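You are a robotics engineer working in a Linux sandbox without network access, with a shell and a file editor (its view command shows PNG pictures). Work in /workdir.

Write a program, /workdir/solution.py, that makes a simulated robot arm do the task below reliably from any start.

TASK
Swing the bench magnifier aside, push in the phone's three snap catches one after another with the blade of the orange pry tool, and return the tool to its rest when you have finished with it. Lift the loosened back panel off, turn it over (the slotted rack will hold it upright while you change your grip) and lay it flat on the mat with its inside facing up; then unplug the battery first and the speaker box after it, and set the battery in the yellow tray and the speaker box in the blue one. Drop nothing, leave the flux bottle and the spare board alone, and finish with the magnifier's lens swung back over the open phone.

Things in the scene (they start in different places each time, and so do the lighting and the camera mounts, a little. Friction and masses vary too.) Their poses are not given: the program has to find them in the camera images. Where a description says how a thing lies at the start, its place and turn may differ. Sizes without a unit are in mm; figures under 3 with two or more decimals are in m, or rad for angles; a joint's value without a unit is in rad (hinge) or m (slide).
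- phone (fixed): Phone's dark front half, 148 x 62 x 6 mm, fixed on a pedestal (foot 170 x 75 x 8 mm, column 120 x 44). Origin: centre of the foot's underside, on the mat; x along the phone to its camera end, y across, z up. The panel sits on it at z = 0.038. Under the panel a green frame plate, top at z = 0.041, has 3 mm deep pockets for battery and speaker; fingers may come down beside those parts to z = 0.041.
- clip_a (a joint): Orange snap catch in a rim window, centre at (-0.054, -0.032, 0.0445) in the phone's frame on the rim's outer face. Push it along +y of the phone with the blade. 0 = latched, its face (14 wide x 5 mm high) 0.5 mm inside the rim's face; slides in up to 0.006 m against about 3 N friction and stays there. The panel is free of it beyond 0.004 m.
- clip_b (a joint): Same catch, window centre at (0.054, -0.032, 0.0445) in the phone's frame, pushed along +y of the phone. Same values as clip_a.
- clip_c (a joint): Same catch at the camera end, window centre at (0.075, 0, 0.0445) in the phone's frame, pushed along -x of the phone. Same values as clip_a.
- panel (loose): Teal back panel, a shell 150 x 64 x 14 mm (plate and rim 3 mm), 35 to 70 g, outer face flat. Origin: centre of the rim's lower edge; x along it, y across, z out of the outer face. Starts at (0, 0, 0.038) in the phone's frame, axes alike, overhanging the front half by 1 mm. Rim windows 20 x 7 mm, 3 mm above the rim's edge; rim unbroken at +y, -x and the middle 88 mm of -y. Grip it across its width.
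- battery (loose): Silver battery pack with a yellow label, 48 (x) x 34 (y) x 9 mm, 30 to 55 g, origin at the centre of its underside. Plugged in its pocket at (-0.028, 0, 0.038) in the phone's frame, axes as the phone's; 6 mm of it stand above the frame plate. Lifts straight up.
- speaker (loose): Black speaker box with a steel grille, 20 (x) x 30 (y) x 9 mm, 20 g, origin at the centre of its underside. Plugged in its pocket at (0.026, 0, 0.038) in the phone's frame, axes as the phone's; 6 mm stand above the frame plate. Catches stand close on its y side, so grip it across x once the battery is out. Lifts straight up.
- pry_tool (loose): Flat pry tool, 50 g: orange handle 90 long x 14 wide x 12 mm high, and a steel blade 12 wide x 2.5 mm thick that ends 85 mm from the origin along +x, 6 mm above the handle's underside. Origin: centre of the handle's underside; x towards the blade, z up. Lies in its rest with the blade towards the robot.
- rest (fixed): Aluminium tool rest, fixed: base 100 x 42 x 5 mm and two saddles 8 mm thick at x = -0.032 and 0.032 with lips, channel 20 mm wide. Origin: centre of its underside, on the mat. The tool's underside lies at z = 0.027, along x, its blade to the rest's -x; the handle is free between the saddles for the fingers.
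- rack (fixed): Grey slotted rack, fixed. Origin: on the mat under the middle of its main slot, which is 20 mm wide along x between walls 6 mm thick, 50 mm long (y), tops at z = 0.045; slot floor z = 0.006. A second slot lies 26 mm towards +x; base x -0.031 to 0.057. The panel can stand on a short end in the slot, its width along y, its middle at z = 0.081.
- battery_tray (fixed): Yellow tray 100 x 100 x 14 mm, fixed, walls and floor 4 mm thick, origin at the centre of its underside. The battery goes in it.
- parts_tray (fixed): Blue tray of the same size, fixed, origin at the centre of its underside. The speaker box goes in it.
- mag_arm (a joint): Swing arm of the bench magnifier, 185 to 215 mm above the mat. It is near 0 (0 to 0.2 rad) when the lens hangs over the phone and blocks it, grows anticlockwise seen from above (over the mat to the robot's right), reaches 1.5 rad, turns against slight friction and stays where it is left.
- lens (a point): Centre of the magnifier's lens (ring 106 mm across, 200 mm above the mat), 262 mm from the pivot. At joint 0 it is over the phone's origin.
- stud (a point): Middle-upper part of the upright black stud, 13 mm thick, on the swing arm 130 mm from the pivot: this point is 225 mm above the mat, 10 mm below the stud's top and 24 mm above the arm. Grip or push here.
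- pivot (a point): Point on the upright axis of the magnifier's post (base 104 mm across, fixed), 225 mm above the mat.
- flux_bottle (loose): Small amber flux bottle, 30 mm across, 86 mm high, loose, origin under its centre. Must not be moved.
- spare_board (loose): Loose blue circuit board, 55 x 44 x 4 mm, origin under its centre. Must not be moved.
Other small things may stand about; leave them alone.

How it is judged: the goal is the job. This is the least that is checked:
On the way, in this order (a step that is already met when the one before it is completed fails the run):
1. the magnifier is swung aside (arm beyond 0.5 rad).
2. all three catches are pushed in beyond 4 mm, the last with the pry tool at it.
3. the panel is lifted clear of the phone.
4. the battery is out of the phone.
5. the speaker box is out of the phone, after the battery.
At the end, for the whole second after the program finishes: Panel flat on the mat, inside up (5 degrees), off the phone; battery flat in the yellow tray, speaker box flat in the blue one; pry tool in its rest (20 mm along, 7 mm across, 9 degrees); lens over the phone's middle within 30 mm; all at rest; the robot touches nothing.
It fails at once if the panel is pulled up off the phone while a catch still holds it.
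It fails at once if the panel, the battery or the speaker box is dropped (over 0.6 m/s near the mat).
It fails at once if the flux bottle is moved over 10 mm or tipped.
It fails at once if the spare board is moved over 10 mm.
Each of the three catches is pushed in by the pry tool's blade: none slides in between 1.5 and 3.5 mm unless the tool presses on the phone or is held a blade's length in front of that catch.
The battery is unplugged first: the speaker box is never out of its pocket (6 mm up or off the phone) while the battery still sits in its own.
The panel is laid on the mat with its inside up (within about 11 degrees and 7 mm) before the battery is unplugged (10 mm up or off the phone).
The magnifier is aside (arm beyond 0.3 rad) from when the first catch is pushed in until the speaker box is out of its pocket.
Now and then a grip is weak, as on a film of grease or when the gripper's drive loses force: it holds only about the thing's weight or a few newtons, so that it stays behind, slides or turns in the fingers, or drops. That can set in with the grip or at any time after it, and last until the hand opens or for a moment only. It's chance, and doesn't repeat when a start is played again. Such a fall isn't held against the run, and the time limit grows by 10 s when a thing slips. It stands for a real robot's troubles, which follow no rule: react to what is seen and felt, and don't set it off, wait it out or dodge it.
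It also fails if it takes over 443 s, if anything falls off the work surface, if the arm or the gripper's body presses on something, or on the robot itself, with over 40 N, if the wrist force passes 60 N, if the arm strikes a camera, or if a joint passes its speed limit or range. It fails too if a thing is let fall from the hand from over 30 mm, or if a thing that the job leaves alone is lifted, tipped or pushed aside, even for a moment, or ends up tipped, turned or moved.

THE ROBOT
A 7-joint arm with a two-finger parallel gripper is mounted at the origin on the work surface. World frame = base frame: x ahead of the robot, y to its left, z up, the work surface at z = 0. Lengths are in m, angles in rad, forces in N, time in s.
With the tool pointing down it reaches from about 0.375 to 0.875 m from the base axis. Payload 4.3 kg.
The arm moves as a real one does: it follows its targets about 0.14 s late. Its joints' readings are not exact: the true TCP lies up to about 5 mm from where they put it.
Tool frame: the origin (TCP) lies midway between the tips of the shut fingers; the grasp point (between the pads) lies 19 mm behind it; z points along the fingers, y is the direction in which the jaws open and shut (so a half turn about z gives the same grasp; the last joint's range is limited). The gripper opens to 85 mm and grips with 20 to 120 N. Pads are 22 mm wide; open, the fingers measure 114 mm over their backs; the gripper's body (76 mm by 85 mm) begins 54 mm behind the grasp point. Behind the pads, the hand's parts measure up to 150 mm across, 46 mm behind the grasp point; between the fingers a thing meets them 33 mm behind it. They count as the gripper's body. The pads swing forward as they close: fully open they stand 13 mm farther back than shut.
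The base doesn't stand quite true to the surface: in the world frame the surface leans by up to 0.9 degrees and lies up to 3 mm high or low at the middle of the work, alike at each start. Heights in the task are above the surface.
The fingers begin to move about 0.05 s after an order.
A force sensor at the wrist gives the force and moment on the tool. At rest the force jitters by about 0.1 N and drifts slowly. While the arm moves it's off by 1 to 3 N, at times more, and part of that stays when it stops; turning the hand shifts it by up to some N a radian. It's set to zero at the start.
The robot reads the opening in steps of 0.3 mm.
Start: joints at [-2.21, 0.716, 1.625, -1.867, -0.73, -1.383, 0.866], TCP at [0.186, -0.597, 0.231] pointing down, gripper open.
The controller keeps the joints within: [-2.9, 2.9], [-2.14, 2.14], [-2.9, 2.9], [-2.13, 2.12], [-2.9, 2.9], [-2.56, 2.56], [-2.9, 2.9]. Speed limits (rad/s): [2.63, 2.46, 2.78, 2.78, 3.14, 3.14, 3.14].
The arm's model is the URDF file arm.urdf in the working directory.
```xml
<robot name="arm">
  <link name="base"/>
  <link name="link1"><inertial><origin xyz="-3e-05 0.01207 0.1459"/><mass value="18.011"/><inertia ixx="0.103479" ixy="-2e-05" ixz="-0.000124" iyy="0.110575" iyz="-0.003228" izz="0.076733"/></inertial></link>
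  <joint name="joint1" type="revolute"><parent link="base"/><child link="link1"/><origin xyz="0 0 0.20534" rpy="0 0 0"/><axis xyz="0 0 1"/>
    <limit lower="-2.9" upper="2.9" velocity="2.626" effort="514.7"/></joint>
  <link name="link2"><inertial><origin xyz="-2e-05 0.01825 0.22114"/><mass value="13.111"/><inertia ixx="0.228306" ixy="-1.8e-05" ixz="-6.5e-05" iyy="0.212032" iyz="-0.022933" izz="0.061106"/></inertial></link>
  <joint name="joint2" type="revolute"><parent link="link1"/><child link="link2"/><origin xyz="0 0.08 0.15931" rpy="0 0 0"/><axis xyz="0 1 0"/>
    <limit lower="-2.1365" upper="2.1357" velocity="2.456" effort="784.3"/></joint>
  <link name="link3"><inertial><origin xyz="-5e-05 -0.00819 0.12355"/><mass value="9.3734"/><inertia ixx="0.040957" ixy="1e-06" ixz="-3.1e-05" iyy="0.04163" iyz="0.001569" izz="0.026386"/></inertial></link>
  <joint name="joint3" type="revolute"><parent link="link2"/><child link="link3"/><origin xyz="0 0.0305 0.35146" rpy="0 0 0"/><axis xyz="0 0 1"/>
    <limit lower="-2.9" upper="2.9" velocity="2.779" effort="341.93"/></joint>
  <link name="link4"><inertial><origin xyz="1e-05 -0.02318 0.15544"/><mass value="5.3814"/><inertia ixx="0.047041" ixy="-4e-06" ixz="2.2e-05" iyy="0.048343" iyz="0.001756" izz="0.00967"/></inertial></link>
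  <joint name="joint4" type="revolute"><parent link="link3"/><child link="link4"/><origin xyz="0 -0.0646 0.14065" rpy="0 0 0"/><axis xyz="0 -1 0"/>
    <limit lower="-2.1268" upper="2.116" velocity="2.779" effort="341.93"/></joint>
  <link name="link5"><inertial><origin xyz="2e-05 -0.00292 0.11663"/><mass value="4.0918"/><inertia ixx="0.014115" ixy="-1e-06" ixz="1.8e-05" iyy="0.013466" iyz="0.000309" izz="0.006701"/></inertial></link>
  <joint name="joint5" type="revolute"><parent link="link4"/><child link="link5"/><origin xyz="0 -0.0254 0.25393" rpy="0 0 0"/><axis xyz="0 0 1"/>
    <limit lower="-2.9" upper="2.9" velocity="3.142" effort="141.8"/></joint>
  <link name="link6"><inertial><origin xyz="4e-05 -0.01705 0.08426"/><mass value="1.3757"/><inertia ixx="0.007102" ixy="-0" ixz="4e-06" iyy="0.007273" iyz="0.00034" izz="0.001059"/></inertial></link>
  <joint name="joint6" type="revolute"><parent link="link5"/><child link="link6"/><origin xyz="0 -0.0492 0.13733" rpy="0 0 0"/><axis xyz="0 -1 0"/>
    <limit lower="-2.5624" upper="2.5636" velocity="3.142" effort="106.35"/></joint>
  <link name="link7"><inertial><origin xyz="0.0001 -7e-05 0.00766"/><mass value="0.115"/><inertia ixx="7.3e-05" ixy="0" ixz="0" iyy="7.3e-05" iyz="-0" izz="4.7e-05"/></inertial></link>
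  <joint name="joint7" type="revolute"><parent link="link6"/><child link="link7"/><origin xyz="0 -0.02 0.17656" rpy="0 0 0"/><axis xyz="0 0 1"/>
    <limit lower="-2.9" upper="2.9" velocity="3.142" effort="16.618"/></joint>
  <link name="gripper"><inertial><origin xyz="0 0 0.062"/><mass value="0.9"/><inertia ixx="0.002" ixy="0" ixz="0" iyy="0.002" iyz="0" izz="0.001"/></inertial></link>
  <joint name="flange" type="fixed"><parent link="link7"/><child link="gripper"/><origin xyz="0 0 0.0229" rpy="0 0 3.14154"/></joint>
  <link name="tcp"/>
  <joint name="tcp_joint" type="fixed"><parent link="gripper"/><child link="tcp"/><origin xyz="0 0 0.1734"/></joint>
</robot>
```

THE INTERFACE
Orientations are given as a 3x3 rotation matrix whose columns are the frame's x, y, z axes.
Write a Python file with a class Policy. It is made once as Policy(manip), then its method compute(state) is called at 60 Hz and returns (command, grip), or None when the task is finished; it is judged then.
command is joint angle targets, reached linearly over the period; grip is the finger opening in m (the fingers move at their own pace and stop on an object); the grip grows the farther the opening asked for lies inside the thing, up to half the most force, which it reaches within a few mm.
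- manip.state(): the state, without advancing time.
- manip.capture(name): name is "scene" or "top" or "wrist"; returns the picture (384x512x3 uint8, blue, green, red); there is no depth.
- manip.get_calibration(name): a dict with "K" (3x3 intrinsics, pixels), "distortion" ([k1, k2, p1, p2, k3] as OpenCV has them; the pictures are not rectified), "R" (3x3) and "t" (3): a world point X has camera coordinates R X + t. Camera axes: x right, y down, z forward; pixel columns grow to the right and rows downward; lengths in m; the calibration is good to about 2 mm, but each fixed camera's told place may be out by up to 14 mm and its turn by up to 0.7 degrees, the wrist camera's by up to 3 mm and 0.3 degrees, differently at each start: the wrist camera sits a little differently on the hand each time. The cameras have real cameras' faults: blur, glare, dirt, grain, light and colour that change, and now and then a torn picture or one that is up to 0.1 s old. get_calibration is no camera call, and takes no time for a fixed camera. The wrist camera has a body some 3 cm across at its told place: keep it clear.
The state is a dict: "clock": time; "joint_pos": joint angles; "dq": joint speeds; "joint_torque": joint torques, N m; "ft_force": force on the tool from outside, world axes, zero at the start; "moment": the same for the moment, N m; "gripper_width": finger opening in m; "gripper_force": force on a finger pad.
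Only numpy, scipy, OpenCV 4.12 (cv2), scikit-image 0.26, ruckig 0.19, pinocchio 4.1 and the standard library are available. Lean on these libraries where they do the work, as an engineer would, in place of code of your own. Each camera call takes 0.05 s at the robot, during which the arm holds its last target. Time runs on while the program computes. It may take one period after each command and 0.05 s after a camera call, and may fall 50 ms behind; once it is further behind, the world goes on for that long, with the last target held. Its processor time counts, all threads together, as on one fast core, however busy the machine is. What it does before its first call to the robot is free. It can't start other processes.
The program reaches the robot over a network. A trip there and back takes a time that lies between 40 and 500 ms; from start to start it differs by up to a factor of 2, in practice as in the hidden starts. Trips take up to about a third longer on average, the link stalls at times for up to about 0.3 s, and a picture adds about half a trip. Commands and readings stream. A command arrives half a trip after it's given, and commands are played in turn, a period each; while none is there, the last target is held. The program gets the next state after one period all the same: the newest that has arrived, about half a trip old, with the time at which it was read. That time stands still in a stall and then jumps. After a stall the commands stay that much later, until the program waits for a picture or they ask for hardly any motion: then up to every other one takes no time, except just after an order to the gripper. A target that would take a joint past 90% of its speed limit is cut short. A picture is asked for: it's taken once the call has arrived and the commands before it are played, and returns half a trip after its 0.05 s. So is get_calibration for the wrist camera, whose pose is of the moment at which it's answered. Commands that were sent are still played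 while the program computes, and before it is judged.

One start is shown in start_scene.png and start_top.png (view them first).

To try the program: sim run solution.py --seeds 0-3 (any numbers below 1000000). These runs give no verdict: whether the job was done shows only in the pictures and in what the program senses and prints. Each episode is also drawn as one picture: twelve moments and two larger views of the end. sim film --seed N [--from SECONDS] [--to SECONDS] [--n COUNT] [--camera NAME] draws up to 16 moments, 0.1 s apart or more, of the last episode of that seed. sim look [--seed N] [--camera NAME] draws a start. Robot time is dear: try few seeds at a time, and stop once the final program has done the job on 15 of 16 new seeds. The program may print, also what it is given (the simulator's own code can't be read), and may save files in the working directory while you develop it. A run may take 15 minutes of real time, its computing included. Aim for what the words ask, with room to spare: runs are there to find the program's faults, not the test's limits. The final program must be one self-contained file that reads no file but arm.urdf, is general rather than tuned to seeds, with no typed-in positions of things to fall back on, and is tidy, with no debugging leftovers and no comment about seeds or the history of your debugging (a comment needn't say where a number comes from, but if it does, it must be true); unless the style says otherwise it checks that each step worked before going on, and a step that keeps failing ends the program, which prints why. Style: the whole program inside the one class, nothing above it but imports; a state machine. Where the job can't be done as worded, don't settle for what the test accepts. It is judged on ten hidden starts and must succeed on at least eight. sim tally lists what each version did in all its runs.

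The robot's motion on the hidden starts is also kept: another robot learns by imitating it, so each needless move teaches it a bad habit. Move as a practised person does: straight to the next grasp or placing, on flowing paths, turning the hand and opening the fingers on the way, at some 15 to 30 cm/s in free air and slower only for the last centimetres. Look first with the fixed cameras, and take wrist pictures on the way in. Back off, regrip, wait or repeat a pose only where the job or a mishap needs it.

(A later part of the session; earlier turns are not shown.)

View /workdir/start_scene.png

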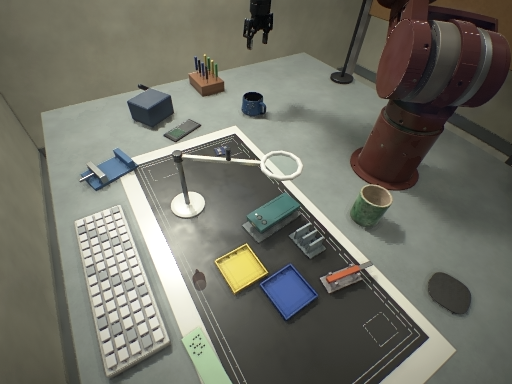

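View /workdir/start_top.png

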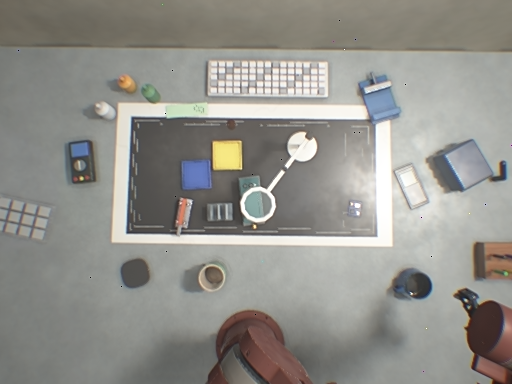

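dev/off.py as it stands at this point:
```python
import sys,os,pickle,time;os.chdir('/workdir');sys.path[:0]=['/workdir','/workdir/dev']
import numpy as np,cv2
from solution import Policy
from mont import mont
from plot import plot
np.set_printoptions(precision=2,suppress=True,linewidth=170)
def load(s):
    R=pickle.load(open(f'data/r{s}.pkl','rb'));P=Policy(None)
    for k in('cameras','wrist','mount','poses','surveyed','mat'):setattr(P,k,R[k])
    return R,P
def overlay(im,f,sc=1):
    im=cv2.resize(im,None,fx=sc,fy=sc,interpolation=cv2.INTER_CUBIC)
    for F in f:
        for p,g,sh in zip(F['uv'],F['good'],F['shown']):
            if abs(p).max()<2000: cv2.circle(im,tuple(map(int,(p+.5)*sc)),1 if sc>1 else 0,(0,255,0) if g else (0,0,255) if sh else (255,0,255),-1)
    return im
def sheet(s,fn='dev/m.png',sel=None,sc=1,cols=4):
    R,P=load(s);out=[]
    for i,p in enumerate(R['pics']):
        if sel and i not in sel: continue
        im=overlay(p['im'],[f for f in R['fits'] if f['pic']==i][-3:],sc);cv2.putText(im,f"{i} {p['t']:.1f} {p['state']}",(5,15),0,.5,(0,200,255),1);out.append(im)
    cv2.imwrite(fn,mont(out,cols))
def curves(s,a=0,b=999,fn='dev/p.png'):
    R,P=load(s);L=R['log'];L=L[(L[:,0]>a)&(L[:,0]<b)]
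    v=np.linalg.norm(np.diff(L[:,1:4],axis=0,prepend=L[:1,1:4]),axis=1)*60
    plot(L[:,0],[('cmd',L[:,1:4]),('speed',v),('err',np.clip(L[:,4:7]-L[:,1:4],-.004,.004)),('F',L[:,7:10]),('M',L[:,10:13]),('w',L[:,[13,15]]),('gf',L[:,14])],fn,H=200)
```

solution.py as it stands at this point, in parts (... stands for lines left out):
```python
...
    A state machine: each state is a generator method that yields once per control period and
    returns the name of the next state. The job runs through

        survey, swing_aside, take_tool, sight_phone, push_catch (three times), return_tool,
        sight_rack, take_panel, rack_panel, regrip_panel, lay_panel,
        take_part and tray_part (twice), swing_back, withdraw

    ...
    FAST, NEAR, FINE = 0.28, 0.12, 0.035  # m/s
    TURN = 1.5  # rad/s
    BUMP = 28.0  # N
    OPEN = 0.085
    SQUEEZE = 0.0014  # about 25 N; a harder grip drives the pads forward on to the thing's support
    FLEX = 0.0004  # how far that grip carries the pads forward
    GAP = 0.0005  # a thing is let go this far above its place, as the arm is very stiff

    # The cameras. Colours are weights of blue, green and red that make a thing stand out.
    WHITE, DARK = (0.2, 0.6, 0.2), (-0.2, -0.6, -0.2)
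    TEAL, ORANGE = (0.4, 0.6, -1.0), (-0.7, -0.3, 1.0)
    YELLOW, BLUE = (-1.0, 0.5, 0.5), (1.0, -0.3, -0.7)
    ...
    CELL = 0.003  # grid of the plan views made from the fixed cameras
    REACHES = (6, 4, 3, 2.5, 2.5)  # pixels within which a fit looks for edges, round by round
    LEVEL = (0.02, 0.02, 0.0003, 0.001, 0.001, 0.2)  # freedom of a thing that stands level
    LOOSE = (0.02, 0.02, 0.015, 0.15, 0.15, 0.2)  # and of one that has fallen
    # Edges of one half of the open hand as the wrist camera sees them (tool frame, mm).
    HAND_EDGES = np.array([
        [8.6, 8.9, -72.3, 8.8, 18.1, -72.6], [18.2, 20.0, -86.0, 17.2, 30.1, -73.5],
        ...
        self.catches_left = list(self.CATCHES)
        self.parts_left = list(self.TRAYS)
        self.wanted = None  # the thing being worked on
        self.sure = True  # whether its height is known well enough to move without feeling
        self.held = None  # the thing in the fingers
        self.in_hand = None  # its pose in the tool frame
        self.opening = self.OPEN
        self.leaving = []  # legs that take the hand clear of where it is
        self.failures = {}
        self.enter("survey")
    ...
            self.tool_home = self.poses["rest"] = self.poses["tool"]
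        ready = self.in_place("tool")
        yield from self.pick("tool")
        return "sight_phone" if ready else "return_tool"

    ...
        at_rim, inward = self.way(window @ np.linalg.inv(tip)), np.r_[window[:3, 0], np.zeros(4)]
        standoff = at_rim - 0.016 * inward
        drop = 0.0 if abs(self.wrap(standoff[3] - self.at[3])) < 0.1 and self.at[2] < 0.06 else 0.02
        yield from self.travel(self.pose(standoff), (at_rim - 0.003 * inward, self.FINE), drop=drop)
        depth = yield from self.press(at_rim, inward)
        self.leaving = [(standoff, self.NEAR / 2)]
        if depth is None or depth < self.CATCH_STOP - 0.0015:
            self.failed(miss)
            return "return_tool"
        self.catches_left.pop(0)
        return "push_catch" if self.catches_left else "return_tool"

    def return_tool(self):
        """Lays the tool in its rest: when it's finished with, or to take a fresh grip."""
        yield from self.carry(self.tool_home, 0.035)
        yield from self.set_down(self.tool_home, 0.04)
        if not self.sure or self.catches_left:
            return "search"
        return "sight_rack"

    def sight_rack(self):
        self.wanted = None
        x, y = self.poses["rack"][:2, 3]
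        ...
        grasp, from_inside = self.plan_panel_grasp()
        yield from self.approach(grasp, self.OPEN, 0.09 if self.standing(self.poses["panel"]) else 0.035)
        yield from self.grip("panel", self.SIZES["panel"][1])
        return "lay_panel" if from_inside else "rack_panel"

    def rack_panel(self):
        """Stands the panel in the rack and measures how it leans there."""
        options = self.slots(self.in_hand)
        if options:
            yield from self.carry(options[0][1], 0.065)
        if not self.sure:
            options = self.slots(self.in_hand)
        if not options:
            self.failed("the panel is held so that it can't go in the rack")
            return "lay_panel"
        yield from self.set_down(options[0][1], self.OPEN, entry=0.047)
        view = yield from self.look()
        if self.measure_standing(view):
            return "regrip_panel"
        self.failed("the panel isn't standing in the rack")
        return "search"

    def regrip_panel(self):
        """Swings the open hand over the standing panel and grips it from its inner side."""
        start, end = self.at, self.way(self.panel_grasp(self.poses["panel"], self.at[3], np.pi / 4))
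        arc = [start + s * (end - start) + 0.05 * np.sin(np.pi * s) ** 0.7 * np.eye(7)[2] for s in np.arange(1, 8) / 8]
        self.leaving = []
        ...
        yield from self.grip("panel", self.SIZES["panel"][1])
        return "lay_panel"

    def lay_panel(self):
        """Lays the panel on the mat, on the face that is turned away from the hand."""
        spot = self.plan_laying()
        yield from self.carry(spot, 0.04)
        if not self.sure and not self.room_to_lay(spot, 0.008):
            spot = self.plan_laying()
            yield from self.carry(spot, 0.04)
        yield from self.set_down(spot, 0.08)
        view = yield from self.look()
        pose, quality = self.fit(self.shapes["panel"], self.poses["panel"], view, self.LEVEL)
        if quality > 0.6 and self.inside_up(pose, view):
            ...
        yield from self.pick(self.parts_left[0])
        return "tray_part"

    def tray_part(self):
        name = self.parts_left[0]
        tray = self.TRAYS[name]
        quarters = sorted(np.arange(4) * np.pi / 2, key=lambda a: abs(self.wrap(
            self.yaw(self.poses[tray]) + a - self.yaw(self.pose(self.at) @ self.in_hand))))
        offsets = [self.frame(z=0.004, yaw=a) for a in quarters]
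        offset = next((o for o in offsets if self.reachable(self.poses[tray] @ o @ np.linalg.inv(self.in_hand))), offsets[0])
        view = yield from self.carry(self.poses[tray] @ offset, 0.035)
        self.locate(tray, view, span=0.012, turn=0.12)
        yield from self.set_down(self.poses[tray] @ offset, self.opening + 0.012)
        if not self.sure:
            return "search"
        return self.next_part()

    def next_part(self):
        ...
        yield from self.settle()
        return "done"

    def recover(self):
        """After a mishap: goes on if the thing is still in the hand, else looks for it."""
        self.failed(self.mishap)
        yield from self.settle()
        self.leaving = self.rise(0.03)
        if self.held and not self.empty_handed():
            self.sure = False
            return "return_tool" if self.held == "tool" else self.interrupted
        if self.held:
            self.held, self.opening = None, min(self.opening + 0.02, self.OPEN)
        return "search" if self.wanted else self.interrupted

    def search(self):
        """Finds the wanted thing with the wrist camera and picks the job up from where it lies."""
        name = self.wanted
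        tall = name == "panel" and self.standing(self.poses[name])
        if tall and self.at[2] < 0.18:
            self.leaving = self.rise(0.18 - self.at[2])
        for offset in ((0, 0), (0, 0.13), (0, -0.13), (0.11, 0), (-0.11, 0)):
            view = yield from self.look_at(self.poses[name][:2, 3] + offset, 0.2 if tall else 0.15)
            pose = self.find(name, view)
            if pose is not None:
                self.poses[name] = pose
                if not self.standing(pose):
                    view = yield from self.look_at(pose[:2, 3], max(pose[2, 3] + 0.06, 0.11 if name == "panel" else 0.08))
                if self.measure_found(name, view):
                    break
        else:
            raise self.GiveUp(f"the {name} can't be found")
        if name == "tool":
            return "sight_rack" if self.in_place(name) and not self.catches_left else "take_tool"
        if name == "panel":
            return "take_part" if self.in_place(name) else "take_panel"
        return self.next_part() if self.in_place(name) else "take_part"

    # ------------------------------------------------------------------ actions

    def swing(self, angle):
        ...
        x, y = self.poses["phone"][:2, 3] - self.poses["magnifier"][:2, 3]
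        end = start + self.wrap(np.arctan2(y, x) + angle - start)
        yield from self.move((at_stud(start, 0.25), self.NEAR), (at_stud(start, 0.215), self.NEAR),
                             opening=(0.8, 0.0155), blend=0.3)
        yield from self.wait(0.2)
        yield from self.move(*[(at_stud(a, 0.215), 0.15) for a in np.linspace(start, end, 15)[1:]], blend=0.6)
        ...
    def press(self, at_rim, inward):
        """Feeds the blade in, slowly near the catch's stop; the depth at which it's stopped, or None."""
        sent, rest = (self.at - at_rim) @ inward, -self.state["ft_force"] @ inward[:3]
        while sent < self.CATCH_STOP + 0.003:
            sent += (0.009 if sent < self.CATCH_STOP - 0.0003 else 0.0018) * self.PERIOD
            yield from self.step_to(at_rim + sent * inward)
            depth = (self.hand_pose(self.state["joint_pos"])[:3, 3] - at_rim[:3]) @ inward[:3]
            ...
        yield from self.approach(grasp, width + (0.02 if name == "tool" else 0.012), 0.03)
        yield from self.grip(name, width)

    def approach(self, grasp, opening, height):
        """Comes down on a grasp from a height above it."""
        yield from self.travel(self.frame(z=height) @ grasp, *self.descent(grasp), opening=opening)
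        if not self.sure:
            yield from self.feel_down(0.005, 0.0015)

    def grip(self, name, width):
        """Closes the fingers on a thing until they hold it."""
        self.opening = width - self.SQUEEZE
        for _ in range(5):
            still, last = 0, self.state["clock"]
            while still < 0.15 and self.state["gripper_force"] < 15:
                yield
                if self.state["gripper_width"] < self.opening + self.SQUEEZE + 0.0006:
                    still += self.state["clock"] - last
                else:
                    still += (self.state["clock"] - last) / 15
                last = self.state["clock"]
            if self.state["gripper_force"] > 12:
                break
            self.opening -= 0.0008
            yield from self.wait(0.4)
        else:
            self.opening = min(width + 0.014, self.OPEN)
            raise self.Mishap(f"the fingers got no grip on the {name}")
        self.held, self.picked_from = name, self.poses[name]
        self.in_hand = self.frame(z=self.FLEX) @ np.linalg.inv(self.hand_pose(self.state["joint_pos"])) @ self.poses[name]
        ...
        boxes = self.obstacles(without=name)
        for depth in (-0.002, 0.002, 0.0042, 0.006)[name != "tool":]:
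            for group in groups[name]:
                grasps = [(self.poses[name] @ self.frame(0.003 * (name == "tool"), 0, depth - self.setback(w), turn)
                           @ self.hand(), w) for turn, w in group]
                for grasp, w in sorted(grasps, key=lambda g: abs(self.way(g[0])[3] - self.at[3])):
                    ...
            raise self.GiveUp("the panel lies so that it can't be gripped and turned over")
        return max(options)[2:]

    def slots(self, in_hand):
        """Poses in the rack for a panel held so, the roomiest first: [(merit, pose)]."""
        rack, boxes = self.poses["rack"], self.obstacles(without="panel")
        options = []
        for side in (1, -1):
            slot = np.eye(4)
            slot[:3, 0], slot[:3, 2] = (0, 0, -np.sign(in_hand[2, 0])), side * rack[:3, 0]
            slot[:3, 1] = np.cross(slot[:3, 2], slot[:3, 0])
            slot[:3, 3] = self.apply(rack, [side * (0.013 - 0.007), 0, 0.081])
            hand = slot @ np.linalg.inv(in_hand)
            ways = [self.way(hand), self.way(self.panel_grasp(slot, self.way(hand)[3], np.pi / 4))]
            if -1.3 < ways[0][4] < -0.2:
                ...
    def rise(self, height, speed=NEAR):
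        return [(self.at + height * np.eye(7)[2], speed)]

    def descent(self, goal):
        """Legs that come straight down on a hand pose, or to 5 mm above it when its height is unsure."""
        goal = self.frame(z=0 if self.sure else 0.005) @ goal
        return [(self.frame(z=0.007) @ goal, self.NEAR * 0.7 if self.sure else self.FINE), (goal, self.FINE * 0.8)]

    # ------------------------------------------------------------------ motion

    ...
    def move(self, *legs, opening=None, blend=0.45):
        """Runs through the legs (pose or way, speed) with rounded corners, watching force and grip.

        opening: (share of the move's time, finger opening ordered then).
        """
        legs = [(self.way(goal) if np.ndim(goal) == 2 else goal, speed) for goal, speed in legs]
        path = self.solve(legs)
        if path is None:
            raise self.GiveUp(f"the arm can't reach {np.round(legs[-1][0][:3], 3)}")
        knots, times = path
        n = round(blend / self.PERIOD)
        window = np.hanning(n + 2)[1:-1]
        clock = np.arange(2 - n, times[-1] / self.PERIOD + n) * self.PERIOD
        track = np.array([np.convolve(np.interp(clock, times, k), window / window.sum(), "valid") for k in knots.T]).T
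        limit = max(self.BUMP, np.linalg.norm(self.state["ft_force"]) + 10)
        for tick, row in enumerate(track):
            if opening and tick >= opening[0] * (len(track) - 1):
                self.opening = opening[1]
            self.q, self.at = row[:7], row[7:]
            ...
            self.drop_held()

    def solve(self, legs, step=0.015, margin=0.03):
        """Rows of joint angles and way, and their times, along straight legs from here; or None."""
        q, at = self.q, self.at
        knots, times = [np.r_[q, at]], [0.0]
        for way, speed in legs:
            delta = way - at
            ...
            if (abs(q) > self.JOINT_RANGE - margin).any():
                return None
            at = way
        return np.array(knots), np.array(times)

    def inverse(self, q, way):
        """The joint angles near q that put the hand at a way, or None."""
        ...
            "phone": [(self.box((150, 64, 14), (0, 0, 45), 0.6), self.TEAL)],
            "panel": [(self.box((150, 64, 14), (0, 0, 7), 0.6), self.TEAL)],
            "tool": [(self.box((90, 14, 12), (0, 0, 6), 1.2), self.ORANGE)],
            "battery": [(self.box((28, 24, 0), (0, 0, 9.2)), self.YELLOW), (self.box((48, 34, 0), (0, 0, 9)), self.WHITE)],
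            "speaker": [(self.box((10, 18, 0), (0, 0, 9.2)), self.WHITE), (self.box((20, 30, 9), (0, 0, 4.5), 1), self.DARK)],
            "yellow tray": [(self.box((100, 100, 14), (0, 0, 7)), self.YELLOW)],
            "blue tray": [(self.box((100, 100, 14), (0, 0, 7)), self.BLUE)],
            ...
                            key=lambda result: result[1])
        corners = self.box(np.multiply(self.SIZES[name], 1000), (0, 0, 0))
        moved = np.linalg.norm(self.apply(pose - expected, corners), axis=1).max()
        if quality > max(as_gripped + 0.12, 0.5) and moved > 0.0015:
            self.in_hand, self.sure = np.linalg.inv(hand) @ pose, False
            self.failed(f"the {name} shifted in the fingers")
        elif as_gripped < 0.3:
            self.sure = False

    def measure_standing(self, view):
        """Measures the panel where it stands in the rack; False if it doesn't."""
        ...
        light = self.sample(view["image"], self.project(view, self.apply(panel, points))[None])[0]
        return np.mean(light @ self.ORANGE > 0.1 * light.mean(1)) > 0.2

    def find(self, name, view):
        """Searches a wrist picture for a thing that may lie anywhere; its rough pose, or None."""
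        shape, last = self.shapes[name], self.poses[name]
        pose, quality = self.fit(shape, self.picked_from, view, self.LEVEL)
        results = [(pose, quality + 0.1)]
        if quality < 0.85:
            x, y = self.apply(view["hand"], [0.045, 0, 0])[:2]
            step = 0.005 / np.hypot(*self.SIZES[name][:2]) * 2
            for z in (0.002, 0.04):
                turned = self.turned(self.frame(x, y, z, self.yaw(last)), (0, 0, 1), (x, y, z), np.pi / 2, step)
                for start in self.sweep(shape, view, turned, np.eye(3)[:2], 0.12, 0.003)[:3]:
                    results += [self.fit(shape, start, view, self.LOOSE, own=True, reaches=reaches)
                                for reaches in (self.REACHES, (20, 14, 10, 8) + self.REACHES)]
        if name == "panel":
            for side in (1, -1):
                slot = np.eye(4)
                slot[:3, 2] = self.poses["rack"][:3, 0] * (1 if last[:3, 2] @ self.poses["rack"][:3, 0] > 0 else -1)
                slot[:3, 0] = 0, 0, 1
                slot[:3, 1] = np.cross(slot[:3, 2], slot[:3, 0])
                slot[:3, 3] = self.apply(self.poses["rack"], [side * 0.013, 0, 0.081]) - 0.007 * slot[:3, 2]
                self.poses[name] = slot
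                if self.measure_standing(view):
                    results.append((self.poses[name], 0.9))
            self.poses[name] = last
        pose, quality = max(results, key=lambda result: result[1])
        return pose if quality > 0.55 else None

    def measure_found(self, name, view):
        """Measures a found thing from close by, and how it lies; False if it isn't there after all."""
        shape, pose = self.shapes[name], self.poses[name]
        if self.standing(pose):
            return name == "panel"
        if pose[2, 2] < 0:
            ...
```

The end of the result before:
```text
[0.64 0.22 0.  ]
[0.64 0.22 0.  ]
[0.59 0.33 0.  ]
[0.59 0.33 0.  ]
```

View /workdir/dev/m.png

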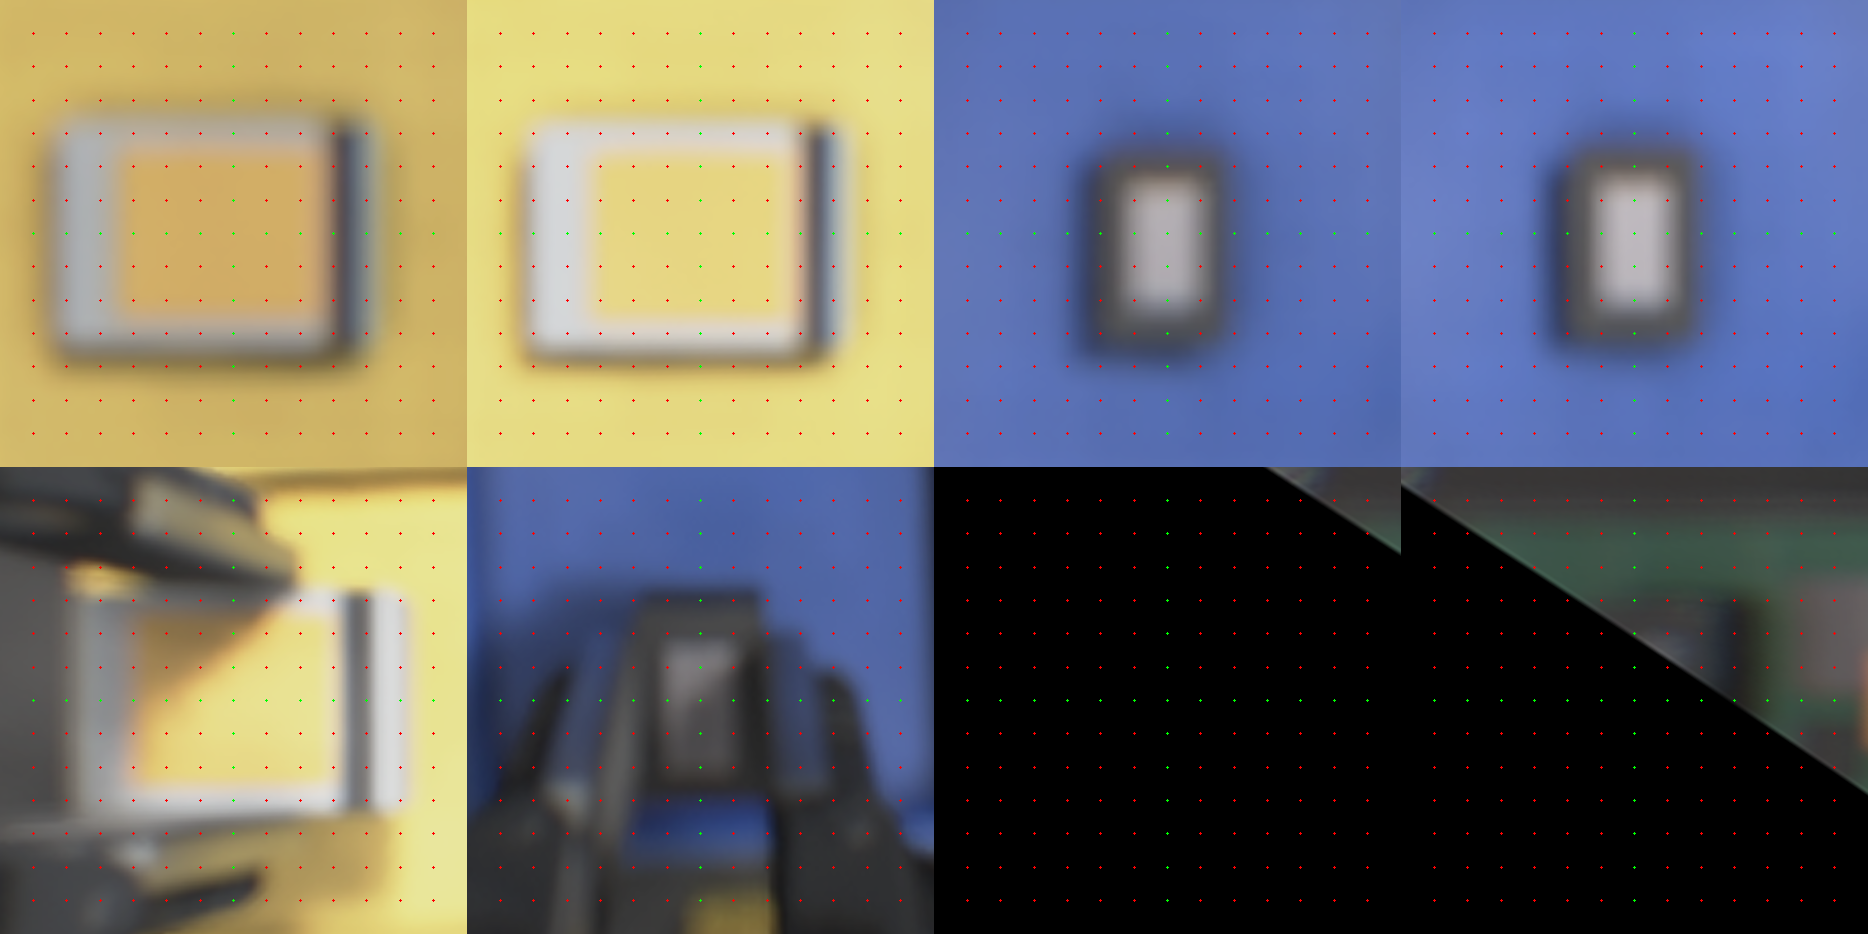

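```bash
cd /workdir && cp solution.py dev/v2.py && cat > dev/ed.py <<'E'
import re
def edit(fn='/workdir/solution.py'):
    class E:
        def __init__(s): s.t=open(fn).read()
        def rep(s,a,b):
            assert s.t.count(a)==1,(s.t.count(a),a); s.t=s.t.replace(a,b)
        def method(s,name,new):
            m=re.search(r'(    @staticmethod\n)?    def %s\(.*?\n(?=\n    (def |@|# ---)|\Z)'%name,s.t,re.S); assert m,name
            new=new.strip('\n')
            s.t=s.t[:m.start()]+(new+'\n' if new else '')+s.t[m.end()+(0 if new else 1):]
        def save(s): open(fn,'w').write(s.t)
    return E()
E
cat > dev/c1.py <<'E'
from ed import edit
e=edit()
e.rep('''    FLEX = 0.0004''','''    LIGHT, GRIP_RATE = 10.0, 19e3  # N for setting down, so that the thing yields; N per m of squeeze
    FLEX = 0.0004''')
e.rep('''    LOOSE = (0.02, 0.02, 0.015, 0.15, 0.15, 0.2)  # and of one that has fallen
''','''    LOOSE = (0.02, 0.02, 0.015, 0.15, 0.15, 0.2)  # of one that has fallen
    LEANING = (0.01, 0.01, 0.002, 0.1, 0.1, 0.1)  # and of one that leans on something
''')
e.rep('''        self.sure = True  # whether its height is known well enough to move without feeling
''','''        self.sure = True  # False once it has shifted in the fingers, or while it lies aslant
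''')
e.rep('''        self.opening = self.OPEN
        self.leaving''','''        self.opening = self.firm = self.OPEN  # the opening ordered; the one that holds the thing firmly
        self.mishap = self.interrupted = None  # what went wrong last, and in which state
        self.leaving''')
e.method('return_tool','''
    def return_tool(self):
        """Lays the tool in its rest: when it's finished with, or to take a fresh grip."""
        yield from self.set_down(self.tool_home, 0.04, 0.035)
        lies_well = yield from self.confirm("tool")
        if not lies_well:
            return "search"
        return "take_tool" if self.catches_left else "sight_rack"
''')
e.rep('''            self.failed(miss)
            return "return_tool"''','''            self.failed(miss)
            self.sure = False
            return "return_tool"''')
e.method('rack_panel','''
    def rack_panel(self):
        """Stands the panel in the rack and measures how it leans there."""
        options = self.slots(self.in_hand)
        if options:
            yield from self.present(options[0][1], 0.065)
        if not self.sure:
            options = self.slots(self.in_hand)
        if not options:
            self.failed("the panel is held so that it can't go in the rack")
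            return "lay_panel"
        yield from self.lower(options[0][1], self.OPEN, 0.047)
        view = yield from self.look()
        pose, quality = self.fit_standing(self.poses["panel"], view)
        if quality < 0.5:
            self.failed("the panel isn't standing in the rack")
            return "search"
        self.poses["panel"], self.sure = pose, True
        return "regrip_panel"
''')
e.method('lay_panel','''
    def lay_panel(self):
        """Lays the panel on the mat, on the face that is turned away from the hand."""
        if not self.sure:
            yield from self.present(self.plan_laying(), 0.06)
        yield from self.lower(self.plan_laying(), 0.08, 0.04)
        lies_well = yield from self.confirm("panel")
        return "take_part" if lies_well else "search"
''')
e.method('tray_part','''
    def tray_part(self):
        """Sets the held part in the middle of its tray, square to it with the least turn of the hand."""
        name = self.parts_left[0]
        spots = [self.poses[self.TRAYS[name]] @ self.frame(z=0.004, yaw=a) for a in np.arange(4) * np.pi / 2]
        spots.sort(key=lambda spot: abs(self.way(spot @ np.linalg.inv(self.in_hand))[3] - self.at[3]))
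        spot = next((spot for spot in spots if self.reachable(spot @ np.linalg.inv(self.in_hand))), spots[0])
        yield from self.lower(spot, self.firm + 0.014, 0.035)
        lies_well = yield from self.confirm(name)
        return self.next_part() if lies_well else "search"
''')
e.rep('''        yield from self.set_down(self.tool_home, 0.04, 0.035)
''','''        if not self.sure:
            yield from self.present(self.tool_home, 0.05)
        yield from self.lower(self.tool_home, 0.04, 0.035)
''')
e.method('recover','''
    def recover(self):
        """After a mishap: goes on if the thing is still in the hand, else looks for it."""
        self.failed(self.mishap)
        if self.held:
            self.opening = self.firm
        yield from self.wait(0.3)
        yield from self.settle()
        self.leaving = self.rise(0.03)
        if self.held and not self.empty_handed():
            self.sure = False
            return "return_tool" if self.held == "tool" else self.interrupted
        if self.held:
            self.held, self.opening = None, min(self.opening + 0.02, self.OPEN)
        return "search" if self.wanted else self.interrupted
''')
e.method('search','''
    def search(self):
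        """Finds the wanted thing with the wrist camera and picks the job up from where it lies."""
        name = self.wanted
        last, tall = self.poses[name], name == "panel" and abs(self.poses[name][2, 0]) > 0.4
        if tall and self.at[2] < 0.18:
            self.leaving = self.rise(0.18 - self.at[2])
        for offset in ((0, 0), (0, 0.13), (0, -0.13), (0.11, 0), (-0.11, 0)):
            view = yield from self.look_at(last[:2, 3] + offset, 0.2 if tall else 0.13)
            quality = self.find(name, view)
            if quality > 0.4 and not (self.sure and quality > 0.7):
                x, y, z = self.poses[name][:3, 3]
                view = yield from self.look_at((x, y), 0.2 if self.standing(self.poses[name]) else z + 0.09)
                quality = self.find(name, view)
            if quality > 0.45:
                break
        else:
            raise self.GiveUp(f"the {name} can't be found")
        if name == "tool":
            return "sight_rack" if self.in_place(name) and not self.catches_left else "take_tool"
        if name == "panel":
            return "take_part" if self.in_place(name) else "take_panel"
        return self.next_part() if self.in_place(name) else "take_part"
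''')
e.rep('''self.CATCH_STOP + 0.003:
            sent += (0.009 if sent < self.CATCH_STOP - 0.0003 else 0.0018) * self.PERIOD''','''self.CATCH_STOP + 0.006:
            sent += (0.01 if sent < self.CATCH_STOP + 0.0003 else 0.003) * self.PERIOD''')
e.method('grip','''
    def grip(self, name, width):
        """Closes the fingers on a thing; a mishap if they don't come to press on it."""
        closing = (self.opening - width) / self.FINGER_SPEED
        self.opening = self.firm = width - self.SQUEEZE
        for _ in range(round((closing + 1.5) / self.PERIOD)):
            yield
            if self.state["gripper_force"] > 14:
                break
        else:
            self.opening = min(width + 0.014, self.OPEN)
            yield from self.wait(0.2)
            raise self.Mishap(f"the fingers got no grip on the {name}")
        self.held = name
        self.in_hand = self.frame(z=self.FLEX) @ np.linalg.inv(self.hand_pose(self.state["joint_pos"])) @ self.poses[name]
        self.in_hand[1, 3] -= self.apply(self.in_hand, [0, 0, self.SIZES[name][2] / 2])[1]
        clear = 0.06 if self.standing(self.poses[name]) else 0.03
        self.leaving = self.rise(0.008, self.FINE) + self.rise(clear)
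''')
e.rep('''    OPEN = 0.085
''','''    OPEN, FINGER_SPEED = 0.085, 0.14
''')
e.method('carry','''
    def present(self, spot, height):
        """Brings the held thing over a spot and checks there that it hasn't slipped."""
        yield from self.travel(self.frame(z=height) @ spot @ np.linalg.inv(self.in_hand))
        self.check_held((yield from self.look()))
''')
e.method('set_down','''
    def lower(self, spot, opening, entry):
        """Carries the held thing to the entry height over a spot, lowers it with a light grip and lets go."""
        place = self.frame(z=self.GAP) @ spot @ np.linalg.inv(self.in_hand)
        light = self.firm + max(self.state["gripper_force"] - self.LIGHT, 0) / self.GRIP_RATE
        legs = self.legs_to(self.frame(z=entry) @ place) + self.descent(place)
        yield from self.move(*legs, opening=(len(legs) - 1.5, light))
        yield from self.wait(0.2)
        self.poses[self.held], self.held = spot, None
        self.opening = self.firm + self.SQUEEZE + 0.0006
        yield from self.wait(0.12)
        self.opening, self.leaving = opening, self.rise(0.03)
        yield from self.wait(0.1)

    def confirm(self, name):
        """Looks at a thing just let go; True if it lies where the job wants it."""
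        view = yield from self.look()
        shape, expected = self.shapes[name], self.poses[name]
        if name in self.TRAYS:
            self.locate(self.TRAYS[name], view, span=0.01, turn=0.12)
        pose, quality = self.fit(shape, self.sweep(shape, view, [expected], np.eye(3)[:2], 0.004)[0], view, self.LEVEL)
        if quality < 0.45 or name == "panel" and not self.inside_up(pose, view):
            self.failed(f"the {name} isn't seen to lie where it was put")
            return False
        self.poses[name] = self.nudge(expected, [*(pose - expected)[:2, 3], 0, 0, 0, self.yaw(pose) - self.yaw(expected)])
        self.sure = True
        return self.in_place(name)
''')
e.method('approach','''
    def approach(self, grasp, opening, height):
        """Comes down on a grasp from a height above it; the last of the way by touch if the thing lies aslant."""
        short = 0.0 if self.sure else 0.003
        yield from self.travel(self.frame(z=height) @ grasp, *self.descent(self.frame(z=short) @ grasp), opening=opening)
        if short:
            yield from self.feel_down(short)
''')
e.method('feel_down','''
    def feel_down(self, reach):
        """Creeps down by up to reach; on touching, stops 1.5 mm back."""
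        yield from self.settle()
        yield from self.wait(0.2)
        down, rest = -np.eye(7)[2], self.state["ft_force"][2]
        floor = self.at[2] - reach
        for _ in range(round((reach / 0.0013 + 0.5) / self.PERIOD)):
            yield from self.step_to(self.at + min(0.0013 * self.PERIOD, self.at[2] - floor) * down)
            if self.state["ft_force"][2] - rest > 2:
                height = self.hand_pose(self.state["joint_pos"])[2, 3]
                yield from self.step_to(self.at + (self.at[2] - height - 0.0015) * down)
                yield from self.wait(0.3)
                return
''')
e.method('descent','''
    def descent(self, goal):
        """Legs that come straight down on a hand pose."""
        return [(self.frame(z=0.007) @ goal, self.NEAR * 0.7), (goal, self.FINE * 0.8)]
''')
e.method('travel','''
    def legs_to(self, goal, opening=0.0):
        """Legs that take the hand clear of here and across to a pose."""
        start, end = self.leaving[-1][0] if self.leaving else self.at, self.way(goal)
        arc = self.route(start, end, max(self.opening, opening))
        legs, self.leaving = self.leaving, []
        return legs + [(way, self.FAST) for way in (*arc, end)]

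    def travel(self, goal, *then, opening=None):
        """One flowing move to a hand pose and on by more legs, setting the fingers on the way."""
        clear = len(self.leaving)
        yield from self.move(*self.legs_to(goal, opening or 0.0), *then, opening=opening and (clear, opening))
''')
e.rep('''        yield from self.travel(self.pose(standoff), (at_rim - 0.003 * inward, self.FINE), drop=drop)''',
'''        yield from self.travel(self.frame(z=drop) @ self.pose(standoff), (standoff, self.NEAR),
                               (at_rim - 0.003 * inward, self.FINE))''')
e.rep('''        opening: (share of the move's time, finger opening ordered then).''','''        opening: (after how many legs, the finger opening ordered then).''')
e.rep('''        knots, times = path
''','''        knots, times, ends = path
        cue = np.interp(opening[0], np.arange(len(ends)), ends) + blend / 2 if opening else np.inf
''')
e.rep('''            if opening and tick >= opening[0] * (len(track) - 1):''','''            if tick * self.PERIOD >= cue:''')
e.rep('''        """Rows of joint angles and way, and their times, along straight legs from here; or None."""''','''        """Rows of joint angles and way along straight legs from here, their times and the legs' times; or None."""''')
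e.rep('''        knots, times = [np.r_[q, at]], [0.0]''','''        knots, times, ends = [np.r_[q, at]], [0.0], [0.0]''')
e.rep('''            at = way
        return np.array(knots), np.array(times)''','''            at = way
            ends.append(times[-1])
        return np.array(knots), np.array(times), ends''')
e.rep('opening=(0.8, 0.0155)','opening=(1.9, 0.0155)')
e.rep('self.frame(0.003 * (name == "tool")','self.frame(0.005 * (name == "tool")')
e.rep('''[(self.box((28, 24, 0), (0, 0, 9.2)), self.YELLOW), (self.box((48, 34, 0), (0, 0, 9)), self.WHITE)],''',
'''[(self.box((29, 25.5, 0), (0, 0, 9.2)), self.YELLOW), (self.box((48, 34, 0), (0, 0, 9)), self.SILVER)],''')
e.rep('self.box((10, 18, 0), (0, 0, 9.2))','self.box((12, 20, 0), (0, 0, 9.2))')
e.rep('''    WHITE, DARK = (0.2, 0.6, 0.2), (-0.2, -0.6, -0.2)''','''    WHITE, DARK, SILVER = (0.2, 0.6, 0.2), (-0.2, -0.6, -0.2), (1.0, 0.0, 0.0)''')
e.rep('''        if quality > max(as_gripped + 0.12, 0.5) and moved > 0.0015:''','''        if quality > max(as_gripped + 0.12, 0.5) and moved > 0.002:''')
e.method('measure_standing','''
    def fit_standing(self, panel, view):
        """Measures the panel where it stands in the rack, as a lean about its foot: (pose, quality)."""
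        view = {**view, "open": view["open"].copy()}
        walls = self.apply(self.poses["rack"], self.box((60, 70, 50), (0, 0, 25)))
        cv2.fillConvexPoly(view["open"], cv2.convexHull(np.int32(self.project(view, walls))), 0)
        to_foot = self.frame(-0.075 * np.sign(panel[2, 0]), 0, 0.007)
        shape = [(self.apply(np.linalg.inv(to_foot), corners), colour) for corners, colour in self.shapes["panel"]]
        foot = panel @ to_foot
        starts = self.sweep(shape, view, self.turned(foot, foot[:3, 1], foot[:3, 3], 0.2, 0.01), foot[:3, 1:2].T, 0.012)
        pose, quality = self.fit(shape, starts[0], view, (0.0006, 0.004, 0.001, 0.03, 0.1, 0.01), own=True)
        return pose @ np.linalg.inv(to_foot), quality
''')
e.method('find','''
    def find(self, name, view):
        """Searches a wrist picture for a thing that may lie anyhow, and notes its pose; returns the fit's quality."""
        shape, last, level = self.shapes[name], self.poses[name], np.eye(3)[:2]
        home = self.tool_home if name == "tool" else self.poses["phone"] @ self.frame(self.SEATS[name], 0, 0.038)
        start = self.sweep(shape, view, [home], home[:3, :1].T, 0.03)[0] if name == "tool" else home
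        pose, quality = self.fit(shape, start, view, self.LEVEL)
        slack = (0.03, 0.005) if name == "tool" else (0.003, 0.003)
        at_home = (abs(np.linalg.inv(home) @ pose)[:2, 3] < slack).all()
        results = [(quality * at_home, self.frame(*pose[:2, 3], home[2, 3], self.yaw(pose)), True)]
        if name == "panel":
            for side in (1, -1):
                facing = np.sign(last[:3, 2] @ self.poses["rack"][:3, 0])
                pose, quality = self.fit_standing(self.slot(side, facing, 1), view)
                results.append((quality, pose, True))
        if max(result[0] for result in results) < 0.8:
            x, y = self.apply(view["hand"], [0.045, 0, 0])[:2]
            step = 0.01 / np.hypot(*self.SIZES[name][:2])
            for z in (0.003, 0.04):
                turned = self.turned(self.frame(x, y, z), (0, 0, 1), (x, y, z), np.pi / 2, step)
                for start in self.sweep(shape, view, turned, level, 0.12, 0.003)[:2]:
                    results += self.resting_fits(name, start, view)
        quality, pose, self.sure = max(results, key=lambda result: result[0])
        if name == "panel" and not self.standing(pose) and self.inside_up(pose, view):
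            pose = pose @ self.frame(z=self.SIZES[name][2]) @ np.diag([1, -1, -1, 1])
        if name == "tool" and pose is not results[0][1]:
            pose = max(pose, pose @ self.frame(yaw=np.pi), key=lambda end: self.blade_edges(end, view))
        if quality > 0.4:
            self.poses[name] = pose
        return quality
''')
e.method('measure_found','''
    def resting_fits(self, name, start, view):
        """Fits of a thing seen roughly at a level pose, flat or aslant: [(quality, pose, whether flat)]."""
        shape, results = self.shapes[name], []
        for pose in self.grounded(name, start, view):
            flat, quality = self.fit(shape, pose, view, self.LEVEL)
            results.append((quality, self.frame(*flat[:2, 3], pose[2, 3], self.yaw(flat)), True))
        for reaches in (self.REACHES, (20, 14, 10, 8) + self.REACHES):
            for pose in self.grounded(name, self.fit(shape, start, view, self.LOOSE, own=True, reaches=reaches)[0], view):
                pose, quality = self.fit(shape, pose, view, self.LEANING, own=True)
                results.append((quality - 0.12, pose, False))
        return results
''')
e.method('support','''
    def grounded(self, name, pose, view):
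        """A pose slid along the line of sight to each place where the thing would rest on something."""
        a, b, _ = np.divide(self.SIZES[name], 2) - 0.002
        under = self.apply(pose, [[x, y, 0] for x in np.arange(-a, a + 1e-4, 0.004) for y in (-b, 0, b)])
        sight = pose[:3, 3] + view["R"].T @ view["t"]
        shifts = (np.arange(0, 0.053, 0.001) - under[:, 2].min())[:, None] * sight / sight[2]
        boxes = self.obstacles(without=name)
        above, below = (self.distance(under + shifts[:, None] + (0, 0, z), boxes).min(1) for z in (0.0005, -0.0005))
        below[0] = -1  # the mat
        return [self.frame(*shift) @ pose for shift in shifts[(above > 0) & (below < 0)]]
''')
e.rep('''        rack, boxes = self.poses["rack"], self.obstacles(without="panel")
        options = []
        for side in (1, -1):
            slot = np.eye(4)
            slot[:3, 0], slot[:3, 2] = (0, 0, -np.sign(in_hand[2, 0])), side * rack[:3, 0]
            slot[:3, 1] = np.cross(slot[:3, 2], slot[:3, 0])
            slot[:3, 3] = self.apply(rack, [side * (0.013 - 0.007), 0, 0.081])
''','''        boxes, options = self.obstacles(without="panel"), []
        for side in (1, -1):
            slot = self.slot(side, side, -np.sign(in_hand[2, 0]))
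''')
e.rep('''    def slots(self, in_hand):''','''    def slot(self, side, facing, up):
        """The panel in the rack, given three signs: the slot's side, the way its outer face looks, the way its x points."""
        x, z = np.array([0, 0, up]), np.array([facing, 0, 0])
        pose = self.frame(0.013 * side - 0.007 * facing, 0, 0.081)
        pose[:3, :3] = np.c_[x, np.cross(z, x), z]
        return self.poses["rack"] @ pose

    def slots(self, in_hand):''')
e.save()
E
cd dev && python c1.py && cat > t4.py <<'E'
from off import *
R,P=load(3)
for i,n in((6,'tool'),(7,'tool'),(16,'battery'),(17,'battery'),(19,'speaker'),(20,'speaker'),(12,'panel'),(14,'panel'),(4,'panel'),(10,'panel'),(16,'panel')):
    p=R['pics'][i];P.poses=dict(p['poses']);P.tool_home=P.poses['rest']
    v=P.make_view(p['im'],p['hand'],p['opening']);t=time.time();old=P.poses[n]
    q=P.find(n,v);print(i,n,round(q,2),P.sure,P.poses[n][:3,3]*1e3,old[:3,3]*1e3,P.poses[n][2,:3],round(time.time()-t,2))
E
python t4.py
```

```text
6 tool 1.0 True [432.35 241.21  27.  ] [431.24 239.92  27.  ] [0. 0. 1.] 0.03
7 tool 0.98 True [432.7  240.18  27.  ] [432.34 241.21  27.  ] [0. 0. 1.] 0.01
16 battery 0.89 True [636.06 216.14   4.  ] [637.4  216.01   4.  ] [0. 0. 1.] 1.13
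17 battery 0.8 True [636.69 215.79   4.  ] [635.42 216.35   2.54] [0. 0. 1.] 1.24
19 speaker 0.62 True [589.05 328.16   4.  ] [589.63 329.53   4.  ] [0. 0. 1.] 0.53
20 speaker 0.52 True [589.31 327.42   4.  ] [587.94 330.67  39.81] [0. 0. 1.] 0.58
12 panel 0.76 True [575.27  76.63  81.16] [574.89  77.71  81.  ] [ 1.    0.   -0.02] 4.5
Traceback (most recent call last):
  File "/workdir/dev/t4.py", line 6, in <module>
    q=P.find(n,v);print(i,n,round(q,2),P.sure,P.poses[n][:3,3]*1e3,old[:3,3]*1e3,P.poses[n][2,:3],round(time.time()-t,2))
  File "/workdir/solution.py", line 1122, in find
    pose, quality = self.fit_standing(self.slot(side, facing, 1), view)
                    ~~~~~~~~~~~~~~~~~^^^^^^^^^^^^^^^^^^^^^^^^^^^^^^^^^^
  File "/workdir/solution.py", line 1101, in fit_standing
    pose, quality = self.fit(shape, starts[0], view, (0.0006, 0.004, 0.001, 0.03, 0.1, 0.01), own=True)
                    ~~~~~~~~^^^^^^^^^^^^^^^^^^^^^^^^^^^^^^^^^^^^^^^^^^^^^^^^^^^^^^^^^^^^^^^^^^^^^^^^^^^
  File "/workdir/solution.py", line 1251, in fit
    change = np.linalg.solve(J.T @ (J * w[:, None]) + stiffness, J.T @ (w * error) + pull)
numpy.linalg.LinAlgError: Singular matrix
```

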